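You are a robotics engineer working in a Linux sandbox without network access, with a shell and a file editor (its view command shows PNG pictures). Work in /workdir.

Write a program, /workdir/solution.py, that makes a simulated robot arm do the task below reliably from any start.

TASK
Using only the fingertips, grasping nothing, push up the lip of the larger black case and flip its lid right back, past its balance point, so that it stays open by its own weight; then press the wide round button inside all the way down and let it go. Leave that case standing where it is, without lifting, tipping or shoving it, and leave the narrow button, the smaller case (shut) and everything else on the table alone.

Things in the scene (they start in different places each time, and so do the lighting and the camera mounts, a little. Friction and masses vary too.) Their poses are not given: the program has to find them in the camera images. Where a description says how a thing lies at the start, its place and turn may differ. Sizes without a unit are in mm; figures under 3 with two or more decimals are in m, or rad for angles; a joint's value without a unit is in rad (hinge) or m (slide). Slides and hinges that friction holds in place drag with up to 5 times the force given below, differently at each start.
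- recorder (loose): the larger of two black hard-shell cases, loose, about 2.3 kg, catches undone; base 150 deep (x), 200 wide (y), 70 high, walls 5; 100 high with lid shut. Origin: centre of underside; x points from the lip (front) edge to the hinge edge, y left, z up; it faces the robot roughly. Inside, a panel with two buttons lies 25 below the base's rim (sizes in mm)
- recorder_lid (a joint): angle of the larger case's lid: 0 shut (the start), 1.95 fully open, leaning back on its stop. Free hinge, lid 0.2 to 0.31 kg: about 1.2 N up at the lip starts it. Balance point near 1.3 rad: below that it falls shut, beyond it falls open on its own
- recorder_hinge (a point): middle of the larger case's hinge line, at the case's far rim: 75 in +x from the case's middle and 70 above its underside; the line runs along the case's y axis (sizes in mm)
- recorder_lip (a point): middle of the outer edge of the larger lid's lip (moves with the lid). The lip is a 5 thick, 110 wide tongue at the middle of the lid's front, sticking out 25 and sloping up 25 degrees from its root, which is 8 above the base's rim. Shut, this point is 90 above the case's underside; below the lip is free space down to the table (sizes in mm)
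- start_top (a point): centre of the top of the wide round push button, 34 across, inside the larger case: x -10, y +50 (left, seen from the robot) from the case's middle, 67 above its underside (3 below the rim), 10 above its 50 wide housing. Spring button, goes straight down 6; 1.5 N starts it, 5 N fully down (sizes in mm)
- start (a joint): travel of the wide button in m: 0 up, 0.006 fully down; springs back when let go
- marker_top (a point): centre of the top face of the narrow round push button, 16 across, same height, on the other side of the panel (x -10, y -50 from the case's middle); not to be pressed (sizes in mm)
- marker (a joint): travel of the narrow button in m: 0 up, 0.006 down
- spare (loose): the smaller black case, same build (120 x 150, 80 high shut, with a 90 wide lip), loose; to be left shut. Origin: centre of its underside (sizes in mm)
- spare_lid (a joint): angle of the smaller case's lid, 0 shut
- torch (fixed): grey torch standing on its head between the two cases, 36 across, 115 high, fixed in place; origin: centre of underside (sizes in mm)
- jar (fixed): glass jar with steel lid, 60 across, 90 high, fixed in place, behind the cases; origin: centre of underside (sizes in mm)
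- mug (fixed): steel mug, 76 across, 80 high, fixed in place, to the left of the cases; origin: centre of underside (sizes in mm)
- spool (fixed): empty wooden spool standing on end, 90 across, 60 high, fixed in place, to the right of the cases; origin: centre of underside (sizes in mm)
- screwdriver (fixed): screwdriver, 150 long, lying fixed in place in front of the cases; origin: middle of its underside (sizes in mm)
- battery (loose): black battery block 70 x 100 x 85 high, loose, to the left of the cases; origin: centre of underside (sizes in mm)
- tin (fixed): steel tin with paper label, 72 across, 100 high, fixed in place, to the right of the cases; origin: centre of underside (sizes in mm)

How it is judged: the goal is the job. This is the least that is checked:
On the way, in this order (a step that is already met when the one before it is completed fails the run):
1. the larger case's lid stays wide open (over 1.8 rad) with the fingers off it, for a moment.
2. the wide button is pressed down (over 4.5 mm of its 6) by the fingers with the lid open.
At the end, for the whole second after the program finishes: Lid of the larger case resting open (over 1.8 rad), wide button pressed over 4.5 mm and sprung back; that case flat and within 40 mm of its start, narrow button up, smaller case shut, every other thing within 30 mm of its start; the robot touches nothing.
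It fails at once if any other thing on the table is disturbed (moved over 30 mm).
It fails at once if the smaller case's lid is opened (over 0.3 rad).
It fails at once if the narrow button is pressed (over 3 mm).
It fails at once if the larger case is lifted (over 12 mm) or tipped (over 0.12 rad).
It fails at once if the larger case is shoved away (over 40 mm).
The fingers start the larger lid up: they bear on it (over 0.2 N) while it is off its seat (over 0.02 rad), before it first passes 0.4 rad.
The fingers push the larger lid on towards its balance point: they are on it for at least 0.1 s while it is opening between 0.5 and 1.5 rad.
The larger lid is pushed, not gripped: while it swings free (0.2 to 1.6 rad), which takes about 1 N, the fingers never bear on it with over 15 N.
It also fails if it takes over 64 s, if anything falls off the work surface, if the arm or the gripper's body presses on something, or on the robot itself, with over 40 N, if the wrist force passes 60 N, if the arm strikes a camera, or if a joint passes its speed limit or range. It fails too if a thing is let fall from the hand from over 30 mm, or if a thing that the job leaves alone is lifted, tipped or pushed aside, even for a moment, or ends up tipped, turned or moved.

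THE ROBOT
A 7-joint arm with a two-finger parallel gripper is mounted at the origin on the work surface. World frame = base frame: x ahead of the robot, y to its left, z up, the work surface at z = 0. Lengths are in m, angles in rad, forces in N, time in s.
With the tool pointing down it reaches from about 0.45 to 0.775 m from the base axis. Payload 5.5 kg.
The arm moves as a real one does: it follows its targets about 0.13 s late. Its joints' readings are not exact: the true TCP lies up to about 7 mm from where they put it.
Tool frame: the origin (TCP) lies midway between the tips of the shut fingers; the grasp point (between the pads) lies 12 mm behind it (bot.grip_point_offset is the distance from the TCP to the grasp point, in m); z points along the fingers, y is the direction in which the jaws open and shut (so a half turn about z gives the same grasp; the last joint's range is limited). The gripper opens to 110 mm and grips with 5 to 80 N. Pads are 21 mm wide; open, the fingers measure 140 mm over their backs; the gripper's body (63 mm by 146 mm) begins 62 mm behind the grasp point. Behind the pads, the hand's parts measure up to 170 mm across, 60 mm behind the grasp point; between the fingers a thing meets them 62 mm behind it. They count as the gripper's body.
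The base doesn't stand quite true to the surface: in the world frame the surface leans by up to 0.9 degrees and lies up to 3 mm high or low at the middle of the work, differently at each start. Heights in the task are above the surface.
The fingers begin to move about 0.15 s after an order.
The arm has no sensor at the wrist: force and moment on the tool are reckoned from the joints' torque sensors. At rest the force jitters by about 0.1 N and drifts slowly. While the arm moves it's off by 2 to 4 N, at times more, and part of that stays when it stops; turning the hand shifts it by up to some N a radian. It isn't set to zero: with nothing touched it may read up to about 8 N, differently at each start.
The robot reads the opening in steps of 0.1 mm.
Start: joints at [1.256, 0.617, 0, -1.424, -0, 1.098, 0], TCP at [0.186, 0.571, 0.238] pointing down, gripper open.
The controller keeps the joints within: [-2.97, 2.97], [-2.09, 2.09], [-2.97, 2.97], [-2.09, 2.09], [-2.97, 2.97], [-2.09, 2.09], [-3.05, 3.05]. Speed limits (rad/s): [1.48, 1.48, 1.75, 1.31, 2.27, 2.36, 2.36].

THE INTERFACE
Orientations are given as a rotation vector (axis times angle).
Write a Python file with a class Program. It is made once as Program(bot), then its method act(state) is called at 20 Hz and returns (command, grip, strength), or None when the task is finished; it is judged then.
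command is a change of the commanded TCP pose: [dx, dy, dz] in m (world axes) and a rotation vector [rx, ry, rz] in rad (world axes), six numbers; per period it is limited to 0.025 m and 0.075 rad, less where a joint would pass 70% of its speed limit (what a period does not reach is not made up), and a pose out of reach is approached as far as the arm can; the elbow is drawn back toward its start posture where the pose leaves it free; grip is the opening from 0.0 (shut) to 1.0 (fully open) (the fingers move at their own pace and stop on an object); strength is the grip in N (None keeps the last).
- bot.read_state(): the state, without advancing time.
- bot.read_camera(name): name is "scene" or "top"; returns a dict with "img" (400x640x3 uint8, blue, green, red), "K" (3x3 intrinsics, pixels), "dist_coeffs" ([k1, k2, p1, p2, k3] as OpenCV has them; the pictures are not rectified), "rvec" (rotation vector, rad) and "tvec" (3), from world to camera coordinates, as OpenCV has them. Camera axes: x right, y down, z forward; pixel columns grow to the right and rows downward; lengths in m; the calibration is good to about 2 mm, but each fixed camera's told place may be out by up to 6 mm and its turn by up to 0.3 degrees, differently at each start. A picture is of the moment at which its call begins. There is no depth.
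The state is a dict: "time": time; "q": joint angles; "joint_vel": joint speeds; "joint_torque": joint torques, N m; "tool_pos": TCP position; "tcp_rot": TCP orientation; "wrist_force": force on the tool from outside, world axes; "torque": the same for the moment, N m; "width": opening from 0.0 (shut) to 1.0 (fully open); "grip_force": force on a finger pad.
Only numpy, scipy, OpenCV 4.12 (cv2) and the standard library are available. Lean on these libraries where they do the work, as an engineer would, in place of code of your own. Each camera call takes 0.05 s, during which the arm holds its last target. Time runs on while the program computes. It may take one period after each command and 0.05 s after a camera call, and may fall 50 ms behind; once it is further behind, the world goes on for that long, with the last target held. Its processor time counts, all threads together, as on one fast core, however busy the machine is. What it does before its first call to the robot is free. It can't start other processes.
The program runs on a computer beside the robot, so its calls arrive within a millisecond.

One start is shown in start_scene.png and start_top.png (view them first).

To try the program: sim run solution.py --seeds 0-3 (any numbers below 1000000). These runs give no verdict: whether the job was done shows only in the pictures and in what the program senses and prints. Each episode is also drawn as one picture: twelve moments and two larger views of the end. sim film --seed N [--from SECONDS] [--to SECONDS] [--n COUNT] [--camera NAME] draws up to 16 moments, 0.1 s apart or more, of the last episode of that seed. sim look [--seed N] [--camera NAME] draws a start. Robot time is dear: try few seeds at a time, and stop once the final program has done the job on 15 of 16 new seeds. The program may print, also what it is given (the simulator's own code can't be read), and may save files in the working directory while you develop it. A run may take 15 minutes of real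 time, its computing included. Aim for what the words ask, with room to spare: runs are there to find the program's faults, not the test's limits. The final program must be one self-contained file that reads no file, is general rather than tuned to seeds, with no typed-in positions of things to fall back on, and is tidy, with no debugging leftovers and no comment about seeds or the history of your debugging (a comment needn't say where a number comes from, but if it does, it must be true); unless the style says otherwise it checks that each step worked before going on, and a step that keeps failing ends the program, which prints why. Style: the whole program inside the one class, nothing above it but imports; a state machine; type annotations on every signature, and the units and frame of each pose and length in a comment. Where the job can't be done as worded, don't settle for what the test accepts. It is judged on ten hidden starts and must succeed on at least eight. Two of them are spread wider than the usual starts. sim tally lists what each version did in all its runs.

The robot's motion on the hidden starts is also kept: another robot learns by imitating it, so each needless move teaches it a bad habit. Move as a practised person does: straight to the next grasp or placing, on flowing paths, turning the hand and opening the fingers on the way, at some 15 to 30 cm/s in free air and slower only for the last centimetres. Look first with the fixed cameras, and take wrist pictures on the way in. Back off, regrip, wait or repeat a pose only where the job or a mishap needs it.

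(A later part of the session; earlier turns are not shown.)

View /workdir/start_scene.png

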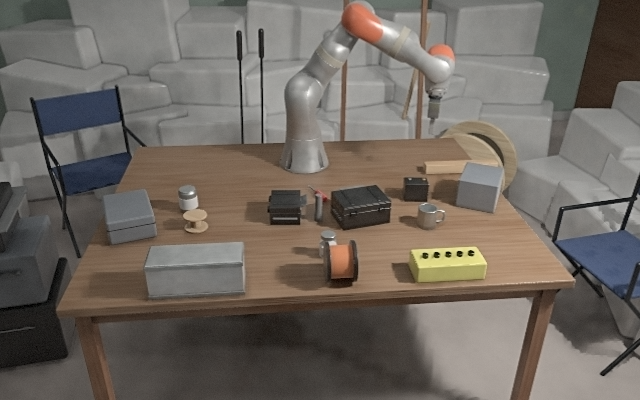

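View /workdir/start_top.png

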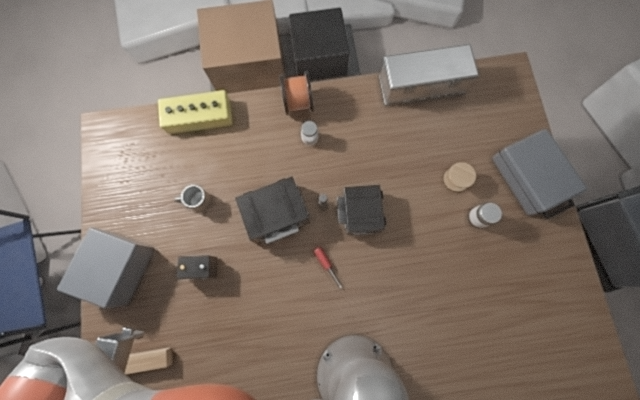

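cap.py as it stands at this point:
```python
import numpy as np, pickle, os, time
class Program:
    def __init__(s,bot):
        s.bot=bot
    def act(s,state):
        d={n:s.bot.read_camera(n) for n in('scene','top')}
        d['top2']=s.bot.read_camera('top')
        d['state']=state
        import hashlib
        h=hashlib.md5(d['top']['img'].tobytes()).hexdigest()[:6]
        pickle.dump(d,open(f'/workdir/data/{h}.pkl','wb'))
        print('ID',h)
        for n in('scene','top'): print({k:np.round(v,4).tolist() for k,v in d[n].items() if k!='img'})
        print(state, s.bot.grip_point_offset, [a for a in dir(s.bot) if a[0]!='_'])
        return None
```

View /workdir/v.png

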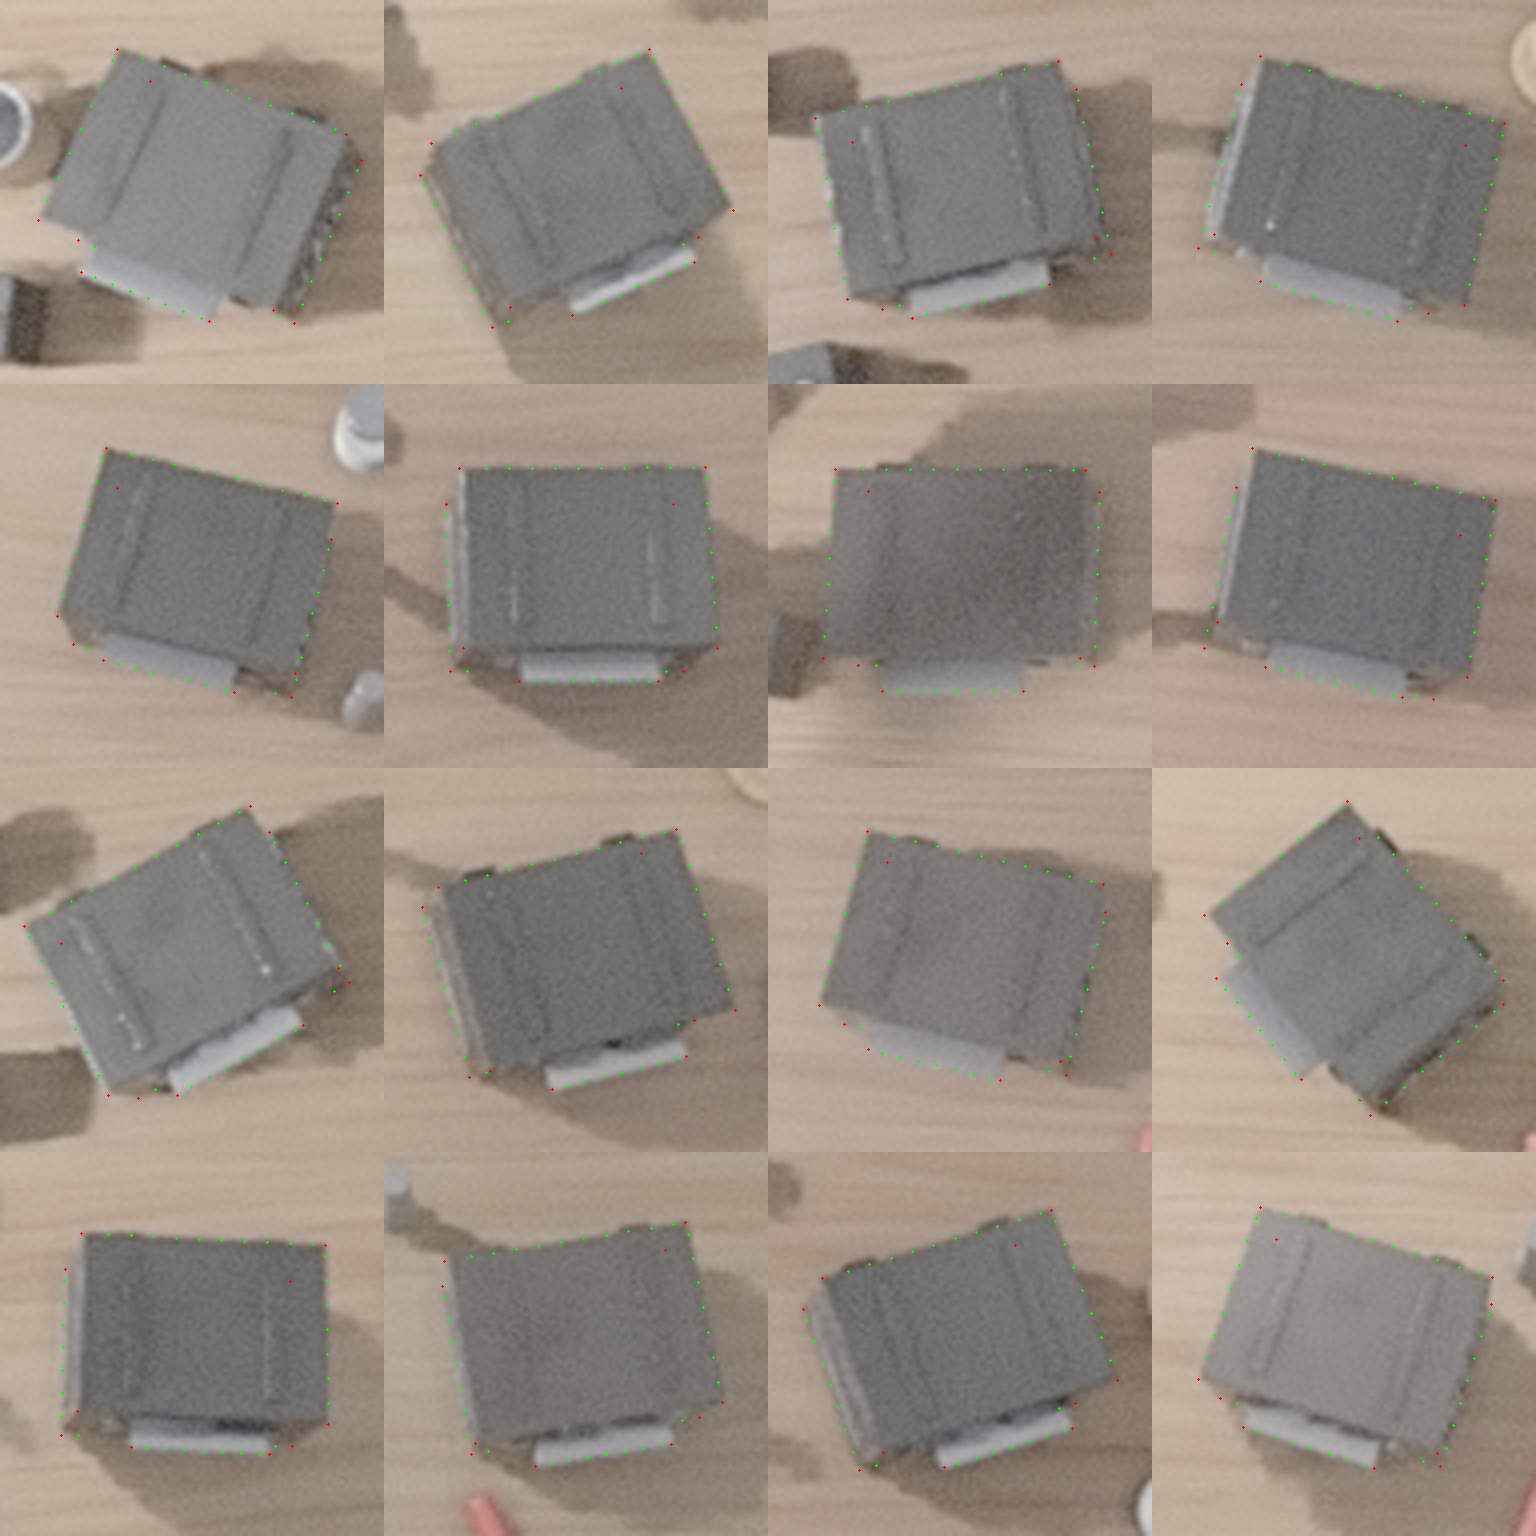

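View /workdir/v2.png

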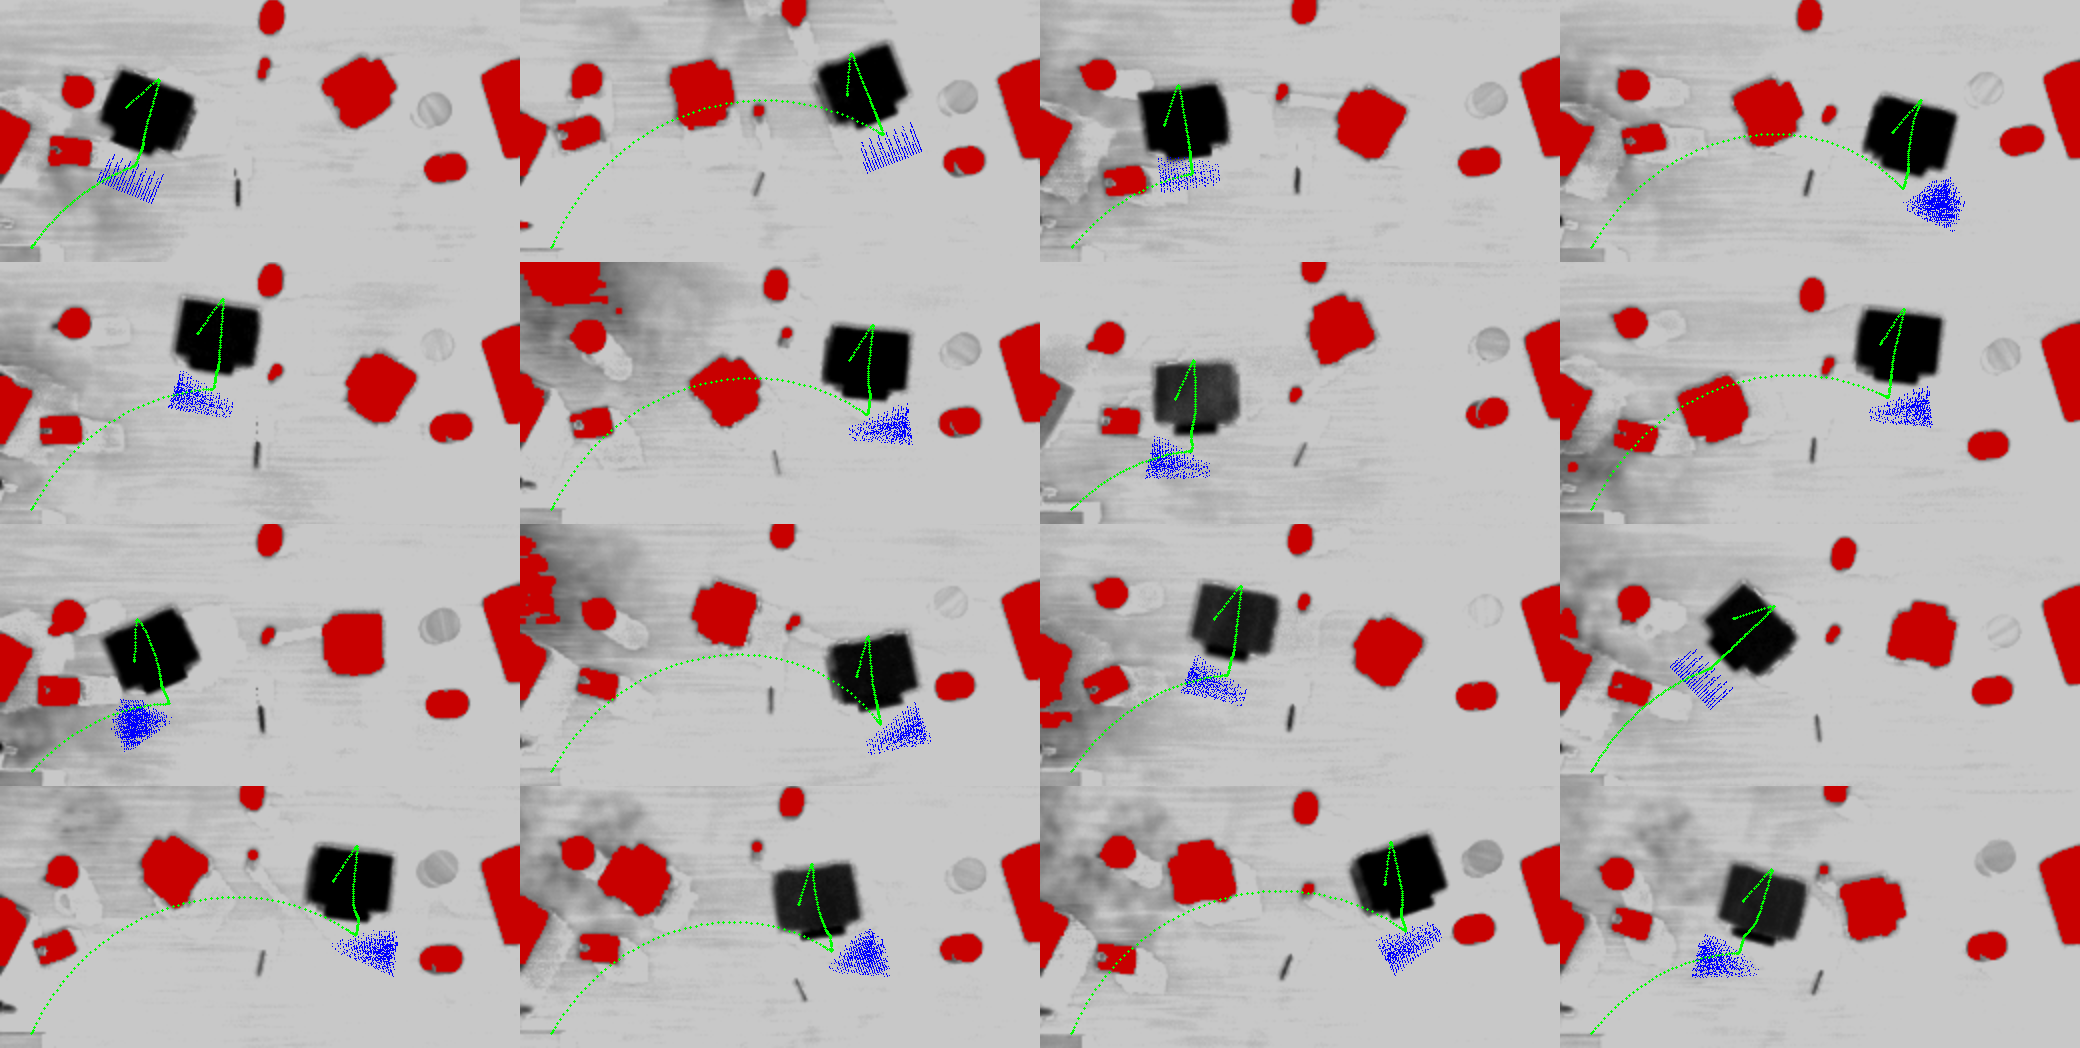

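```bash
cd /workdir; cat > mkdev.sh <<'E'
sed 's/^class Program/class Base/' solution.py > dev.py
cat >> dev.py <<'F'

import pickle,hashlib
class Spy:
    def __init__(s,b): s.b=b;s.ims=[]
    def read_camera(s,n):
        v=s.b.read_camera(n);s.ims.append((n,v));return v
    def read_state(s): return s.b.read_state()
class Program(Base):
    def __init__(s,bot):
        super().__init__(Spy(bot));s.log=[];s.ph=None
    def act(s,st):
        r=super().act(st);ph=s.step.__name__ if s.step else 'end'
        if ph!=s.ph: EXTRA
        s.ph=ph
        s.log.append((st,ph,s.sent[-1].copy()))
        if r is None:
            s.bot.read_camera('scene');s.bot.read_camera('top')
            h=hashlib.md5(s.bot.ims[0][1]['img'].tobytes()).hexdigest()[:6];print('ID',h)
            pickle.dump(dict(log=s.log,ims=s.bot.ims,case=s.case,rot=s.entry_rot.as_quat(),nose=s.entry_nose),open(f'/workdir/data/{h}.pkl','wb'))
        return r
F
sed -i "s/EXTRA/${EXTRA:-pass}/" dev.py
E
cat > rundev.sh <<'E'
sim run dev.py --seeds $1 | awk '{print} /^seed/{s=$2} /ID/{sub(":","",s); system("mv data/"$2".pkl data/r'$2'"s".pkl")}'
E
cat > show.py <<'E'
import pickle,sys,numpy as np
from scipy.spatial.transform import Rotation as Rot
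np.set_printoptions(precision=1,suppress=True,linewidth=200)
d=pickle.load(open(f'data/r{sys.argv[1]}.pkl','rb'));C=Rot.from_rotvec([0,0,d['case'][2]]).as_matrix();o=np.r_[d['case'][:2],0]
f0=d['log'][0][0]['wrist_force']
for i,(st,ph,c) in enumerate(d['log']):
    if i%(6 if ph=='reach' else int(sys.argv[2]))==0: print('%.2f %-7s'%(st['time'],ph),(st['tool_pos']-o)@C*1e3,(c[:3]-o)@C*1e3,'F',(st['wrist_force']-f0)@C,' '.join('%.2f'%x for x in st['q']))
E
EXTRA="ph=='descend' and [s.bot.read_camera(n) for n in ('scene','top')]" bash mkdev.sh; bash rundev.sh 2-3; bash rundev.sh 14;  python3 show.py 3 2; python3 show.py 14 3
```

```text
seed 2: ran (9.68 s, 0.08 s of it while the program computed)
  peaks (forces smoothed over 0.04 s; joint_speed as a share of its limit): {'wrist_N': 27.92, 'joint_speed': 0.41}
  printed:
    ID 83e574
seed 3: ran (11.55 s)
  peaks (forces smoothed over 0.04 s; joint_speed as a share of its limit): {'wrist_N': 47.49, 'joint_speed': 0.5}
  printed:
    ID 9fde1a
seed 2 drawn, picture: /workdir/pics/film_19_2.png
seed 3 drawn, picture: /workdir/pics/film_19_3.png
2 run
seed 14: stopped at 7.24 s: the force at the wrist passed 60 N (7.24 s)
  peaks (forces smoothed over 0.04 s; joint_speed as a share of its limit): {'wrist_N': 62.59, 'joint_speed': 0.54}
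seed 14 drawn, picture: /workdir/pics/film_20_14.png
1 run
0.00 reach   [-481.   704.5  237.5] [-480.2  704.3  237.5] F [0. 0. 0.] 1.26 0.62 -0.00 -1.42 0.00 1.10 0.00
0.35 reach   [-465.4  700.1  236.8] [-427.7  687.9  235.1] F [-1.8 -0.1 -2.3] 1.22 0.61 -0.00 -1.44 0.02 1.08 -0.02
0.65 reach   [-393.7  674.6  233.5] [-351.   654.1  231.4] F [-0.6 -0.8 -1.9] 1.08 0.56 -0.01 -1.53 0.09 1.01 -0.11
0.95 reach   [-319.4  636.   229.7] [-280.2  609.3  227.6] F [ 0.3  0.3 -2.1] 0.90 0.52 -0.01 -1.62 0.18 0.95 -0.22
1.25 reach   [-251.7  586.6  225.9] [-217.1  554.2  223.7] F [-1.2 -0.5 -2.1] 0.71 0.48 -0.01 -1.70 0.29 0.89 -0.36
1.55 reach   [-192.6  527.3  221.9] [-163.5  489.8  219.6] F [-0.  -0.8 -2.3] 0.51 0.45 -0.01 -1.78 0.40 0.85 -0.51
1.85 reach   [-143.7  459.2  217.8] [-121.2  417.5  215.4] F [ 2.2 -0.9 -1.8] 0.30 0.43 -0.00 -1.86 0.53 0.83 -0.68
2.15 reach   [-106.9  384.1  213.5] [-91.9 339.2 211.1] F [ 0.9 -2.  -0.9] 0.08 0.41 -0.01 -1.93 0.66 0.83 -0.87
2.45 reach   [-83.6 303.9 209.1] [-76.8 257.5 206.7] F [ 1.6 -1.  -3.9] -0.12 0.41 -0.03 -1.99 0.80 0.86 -1.07
2.75 reach   [-75.1 221.5 204.5] [-77.  174.7 202. ] F [ 1.5 -1.3 -2.4] -0.34 0.42 -0.05 -2.05 0.91 0.91 -1.26
3.05 reach   [-81.9 139.7 199.8] [-92.2  95.9 196.5] F [ 1.1 -1.5 -0.6] -0.55 0.47 -0.09 -2.06 0.96 1.03 -1.41
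3.35 reach   [-102.5   65.4  189.4] [-118.    30.   174.3] F [ 0.9 -2.  -2.1] -0.75 0.55 -0.14 -2.06 0.99 1.15 -1.57
3.65 reach   [-128.4   10.   155.7] [-137.7   -5.4  130.8] F [-0.7 -5.2 -0.3] -0.95 0.68 -0.14 -2.06 1.04 1.20 -1.75
3.75 lift    [-134.3   -0.1  141. ] [-139.4   -9.2  116.7] F [-0.  -1.1 -1. ] -1.00 0.72 -0.13 -2.06 1.06 1.20 -1.80
3.85 lift    [-137.7   -6.2  126.5] [-137.3  -11.3  103. ] F [-2.  -3.1 -2. ] -1.03 0.76 -0.12 -2.06 1.08 1.18 -1.85
3.95 lift    [-138.1   -9.7  112.6] [-131.7  -11.8   90.2] F [-0.5 -1.4 -1.5] -1.05 0.80 -0.11 -2.06 1.10 1.16 -1.88
4.05 lift    [-134.8  -11.3   99.3] [-125.4  -11.8   80.2] F [-1.6 -3.8 -1.7] -1.06 0.83 -0.10 -2.06 1.13 1.14 -1.92
4.15 lift    [-129.4  -11.7   87.6] [-119.7  -11.8   73.7] F [-0.3 -3.9 -2.2] -1.06 0.85 -0.08 -2.06 1.17 1.11 -1.95
4.25 lift    [-123.6  -11.8   78.8] [-114.2  -11.8   69.6] F [ 0.1 -2.5 -1.3] -1.07 0.87 -0.07 -2.06 1.20 1.08 -1.97
4.35 lift    [-118.1  -11.8   72.9] [-108.1  -11.8   67.4] F [-1.9 -4.2 -1.6] -1.07 0.88 -0.06 -2.06 1.23 1.06 -1.99
4.45 lift    [-112.3  -11.8   69.2] [-102.2  -11.8   67.7] F [-1.8 -3.6 -0.4] -1.07 0.89 -0.04 -2.06 1.24 1.04 -1.99
4.55 lift    [-106.4  -11.8   67.8] [-98.6 -11.8  71.2] F [-0.6 -3.9 -1.4] -1.07 0.89 -0.03 -2.05 1.26 1.02 -1.99
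4.65 lift    [-101.7  -11.8   69.1] [-97.2 -11.8  77.3] F [-5.2 -1.7 -3.8] -1.06 0.88 -0.03 -2.05 1.27 1.01 -1.99
4.75 lift    [-98.8 -11.8  73.3] [-95.9 -11.8  84.4] F [-5.3 -2.7 -4.1] -1.07 0.87 -0.02 -2.05 1.26 1.01 -1.97
4.85 lift    [-97.1 -11.7  79.5] [-94.2 -11.8  92.1] F [-6.2 -1.5 -2.3] -1.07 0.86 -0.01 -2.05 1.26 1.01 -1.96
4.95 lift    [-95.5 -11.8  86.7] [-92.  -11.8 101.1] F [-6.5 -3.6 -3.8] -1.06 0.84 -0.01 -2.06 1.25 1.01 -1.94
5.05 lift    [-93.6 -11.9  94.8] [-89.  -11.3 111.8] F [-4.  -3.4 -4. ] -1.06 0.82 -0.02 -2.06 1.24 1.02 -1.92
5.15 lift    [-91.2 -11.7 104.4] [-84.3 -10.  124.2] F [-4.3 -5.3 -4.4] -1.05 0.79 -0.01 -2.06 1.23 1.02 -1.89
5.25 lift    [-87.5 -11.1 115.5] [-78.1  -8.1 137.1] F [-2.9 -3.9 -4.8] -1.04 0.76 -0.02 -2.06 1.21 1.02 -1.85
5.35 lift    [-82.3  -9.6 127.9] [-70.5  -6.  149.9] F [-1.7 -5.4 -4.5] -1.01 0.71 -0.02 -2.06 1.18 1.00 -1.79
5.45 lift    [-75.7  -7.7 140.6] [-62.  -4. 162.] F [ 0.2 -5.3 -2.5] -0.97 0.65 -0.02 -2.06 1.16 0.97 -1.72
5.55 lift    [-68.   -5.6 153. ] [-52.4  -2.  173.3] F [-0.8 -4.2 -2.6] -0.93 0.60 -0.03 -2.06 1.13 0.93 -1.64
5.65 lift    [-59.1  -3.6 164.7] [-41.7  -0.  183.6] F [-0.5 -3.7 -3.1] -0.88 0.55 -0.04 -2.06 1.10 0.88 -1.56
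5.75 lift    [-49.2  -1.6 175.6] [-30.    1.6 192.7] F [-0.6 -4.6 -1.2] -0.83 0.50 -0.04 -2.06 1.07 0.83 -1.49
5.85 lift    [-38.2   0.2 185.5] [-17.4   2.9 200.8] F [-1.9 -4.5 -2.4] -0.78 0.46 -0.05 -2.06 1.05 0.77 -1.42
5.95 lift    [-26.3   1.8 194.3] [ -4.3   4.2 207.9] F [-0.5 -3.9 -2.4] -0.74 0.43 -0.05 -2.05 1.02 0.71 -1.35
6.05 lift    [-13.8   3.1 202.2] [  9.2   5.5 214.2] F [-2.3 -2.1 -0.6] -0.69 0.41 -0.05 -2.04 0.98 0.66 -1.27
6.15 lift    [ -0.6   4.4 209.1] [ 23.1   6.4 219.6] F [-1.2 -2.8  0. ] -0.64 0.39 -0.07 -2.02 0.93 0.62 -1.18
6.25 lift    [ 13.    5.5 215.2] [ 37.2   6.4 223.9] F [ 0.  -3.9 -0.3] -0.58 0.39 -0.09 -1.98 0.86 0.60 -1.08
6.35 lift    [ 27.    6.1 220.3] [ 50.9   5.3 226.8] F [-1.5 -2.2 -2.7] -0.52 0.40 -0.12 -1.95 0.78 0.58 -0.98
6.45 lift    [ 40.9   5.8 224.1] [ 63.9   3.7 228.4] F [-0.9 -2.7 -0.5] -0.47 0.41 -0.14 -1.91 0.70 0.57 -0.88
6.55 lift    [ 54.4   4.6 226.6] [ 75.9   2.2 229. ] F [-1.2 -2.2 -0.4] -0.41 0.42 -0.18 -1.87 0.63 0.56 -0.79
6.65 hover   [ 67.1   3.1 228. ] [ 83.8   1.8 227.2] F [-0.3 -1.9  0.7] -0.36 0.44 -0.21 -1.83 0.55 0.56 -0.70
6.75 hover   [ 77.6   2.2 227.9] [ 81.9   4.6 219.8] F [ 1.1 -2.8 -0. ] -0.31 0.46 -0.24 -1.80 0.48 0.56 -0.62
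6.85 hover   [ 81.9   3.2 224.1] [ 70.4  10.7 207.1] F [ 0.2 -4.1 -0.3] -0.27 0.48 -0.26 -1.78 0.43 0.57 -0.55
6.95 hover   [ 76.8   7.3 215. ] [ 55.8  17.9 192.5] F [ 1.7 -4.5 -0.4] -0.24 0.49 -0.28 -1.77 0.38 0.59 -0.50
7.05 hover   [ 65.3  13.5 202. ] [ 41.1  25.  178. ] F [ 2.1 -4.  -0.6] -0.22 0.51 -0.29 -1.77 0.35 0.61 -0.45
7.15 hover   [ 51.4  20.3 187.8] [ 26.5  32.1 163.4] F [ 1.9 -2.4 -1.7] -0.21 0.53 -0.29 -1.78 0.32 0.64 -0.42
7.25 hover   [ 36.9  27.4 173.3] [ 11.9  39.3 148.8] F [ 1.4 -4.4 -0. ] -0.19 0.55 -0.29 -1.78 0.29 0.67 -0.38
7.45 descend [ 14.3  38.3 151. ] [ -0.9  45.5 134.2] F [-0.4 -3.8 -1.2] -0.17 0.58 -0.28 -1.79 0.26 0.71 -0.34
7.55 descend [  6.5  42.  142.4] [ -8.2  49.1 119.3] F [ 2.  -3.8 -0.7] -0.17 0.59 -0.28 -1.79 0.25 0.72 -0.32
7.65 descend [ -2.6  46.5 129.2] [-10.   50.  105.9] F [ 2.1 -2.1 -0.3] -0.17 0.62 -0.27 -1.80 0.24 0.73 -0.31
7.75 descend [ -7.7  49.  115.3] [-10.   50.   95.9] F [ 0.  -2.1 -2.7] -0.17 0.64 -0.26 -1.80 0.23 0.72 -0.30
7.85 press   [ -9.4  49.8 103.4] [-10.   50.   88.4] F [ 0.8 -3.  -1.4] -0.18 0.66 -0.24 -1.80 0.23 0.70 -0.30
7.95 press   [-9.9 49.9 94.2] [-10.   50.   82.6] F [ 1.5 -2.7 -1.2] -0.19 0.68 -0.23 -1.80 0.23 0.69 -0.29
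8.05 press   [-10.  50.  87.] [-10.   50.   80.4] F [ 0.9 -3.1 -1.2] -0.20 0.69 -0.22 -1.81 0.22 0.67 -0.29
8.15 press   [-10.1  50.   82.6] [-10.   50.   78.2] F [ 0.4 -3.4 -2.3] -0.21 0.70 -0.21 -1.81 0.22 0.66 -0.29
8.25 press   [-10.   50.   79.9] [-10.  50.  76.] F [ 0.8 -3.5 -2.3] -0.21 0.70 -0.20 -1.81 0.21 0.66 -0.28
8.35 press   [-10.   50.   77.6] [-10.   50.   73.8] F [ 1.  -3.8 -1.5] -0.22 0.71 -0.19 -1.81 0.21 0.65 -0.28
8.45 press   [-10.   50.   75.4] [-10.   50.   71.6] F [ 0.3 -4.  -1.8] -0.22 0.71 -0.19 -1.81 0.20 0.64 -0.27
8.55 press   [-10.   50.   73.2] [-10.   50.   69.4] F [ 0.1 -3.5 -2.6] -0.23 0.71 -0.18 -1.81 0.20 0.64 -0.27
8.65 press   [-10.  50.  71.] [-10.   50.   67.2] F [ 1.1 -2.3 -2.5] -0.23 0.72 -0.17 -1.81 0.19 0.64 -0.26
8.75 press   [-10.   50.   68.8] [-10.  50.  65.] F [-0.4 -1.5 -1.8] -0.24 0.72 -0.17 -1.81 0.19 0.63 -0.26
8.85 press   [-10.   50.   66.6] [-10.   50.   62.8] F [ 0.2 -1.7 -2. ] -0.24 0.73 -0.16 -1.81 0.18 0.63 -0.26
8.95 press   [-10.   50.   64.4] [-10.   50.   60.6] F [ 0.1 -1.3  0.7] -0.25 0.73 -0.15 -1.80 0.18 0.62 -0.25
9.05 press   [-9.9 50.  62.2] [-10.   50.   58.8] F [-0.1 -1.4  1.1] -0.25 0.73 -0.15 -1.80 0.17 0.62 -0.25
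9.15 press   [-9.9 50.  60.2] [-10.   50.   57.6] F [-0.3 -2.3  3.4] -0.26 0.74 -0.14 -1.80 0.17 0.61 -0.24
9.25 release [-9.8 50.  59.1] [-10.   50.   59.5] F [-10.9  -1.5  45.6] -0.26 0.74 -0.14 -1.80 0.16 0.61 -0.24
9.35 release [-9.8 50.  59.4] [-10.   50.   66.9] F [-9.1 -1.7 30.1] -0.27 0.74 -0.13 -1.80 0.16 0.61 -0.24
9.45 release [-10.   50.   62.6] [-10.  50.  80.] F [-0.9 -3.6 -0.8] -0.27 0.73 -0.13 -1.80 0.15 0.62 -0.23
9.55 release [-10.1  50.   71.8] [-10.   50.   94.9] F [ 0.9 -2.8 -3. ] -0.27 0.71 -0.13 -1.81 0.14 0.63 -0.22
9.65 release [-10.   50.1  84.9] [-10.   50.  109.8] F [ 0.8 -2.9 -4. ] -0.27 0.69 -0.13 -1.80 0.13 0.66 -0.22
9.75 release [-9.9 50.  99.4] [-10.   50.  124.7] F [ 1.1 -3.6 -2.5] -0.27 0.66 -0.13 -1.80 0.13 0.69 -0.21
9.85 release [ -9.9  50.  114.2] [-10.   50.  137.7] F [-0.2 -2.8 -3.6] -0.27 0.63 -0.13 -1.80 0.12 0.72 -0.20
9.95 release [ -9.8  50.  128.4] [-10.   50.  145.1] F [ 1.2 -2.2  0.2] -0.27 0.61 -0.13 -1.80 0.11 0.75 -0.20
10.05 release [ -9.8  50.  139.2] [-10.  50. 147.] F [ 0.2 -2.  -1.8] -0.27 0.59 -0.13 -1.79 0.10 0.77 -0.19
10.15 end     [ -9.8  50.  144.8] [-10.  50. 147.] F [ 0.8 -3.1 -1.4] -0.27 0.58 -0.13 -1.79 0.10 0.78 -0.19
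Traceback (most recent call last):
  File "/workdir/show.py", line 4, in <module>
    d=pickle.load(open(f'data/r{sys.argv[1]}.pkl','rb'));C=Rot.from_rotvec([0,0,d['case'][2]]).as_matrix();o=np.r_[d['case'][:2],0]
                  ~~~~^^^^^^^^^^^^^^^^^^^^^^^^^^^^^^^^^
FileNotFoundError: [Errno 2] No such file or directory: 'data/r14.pkl'
```

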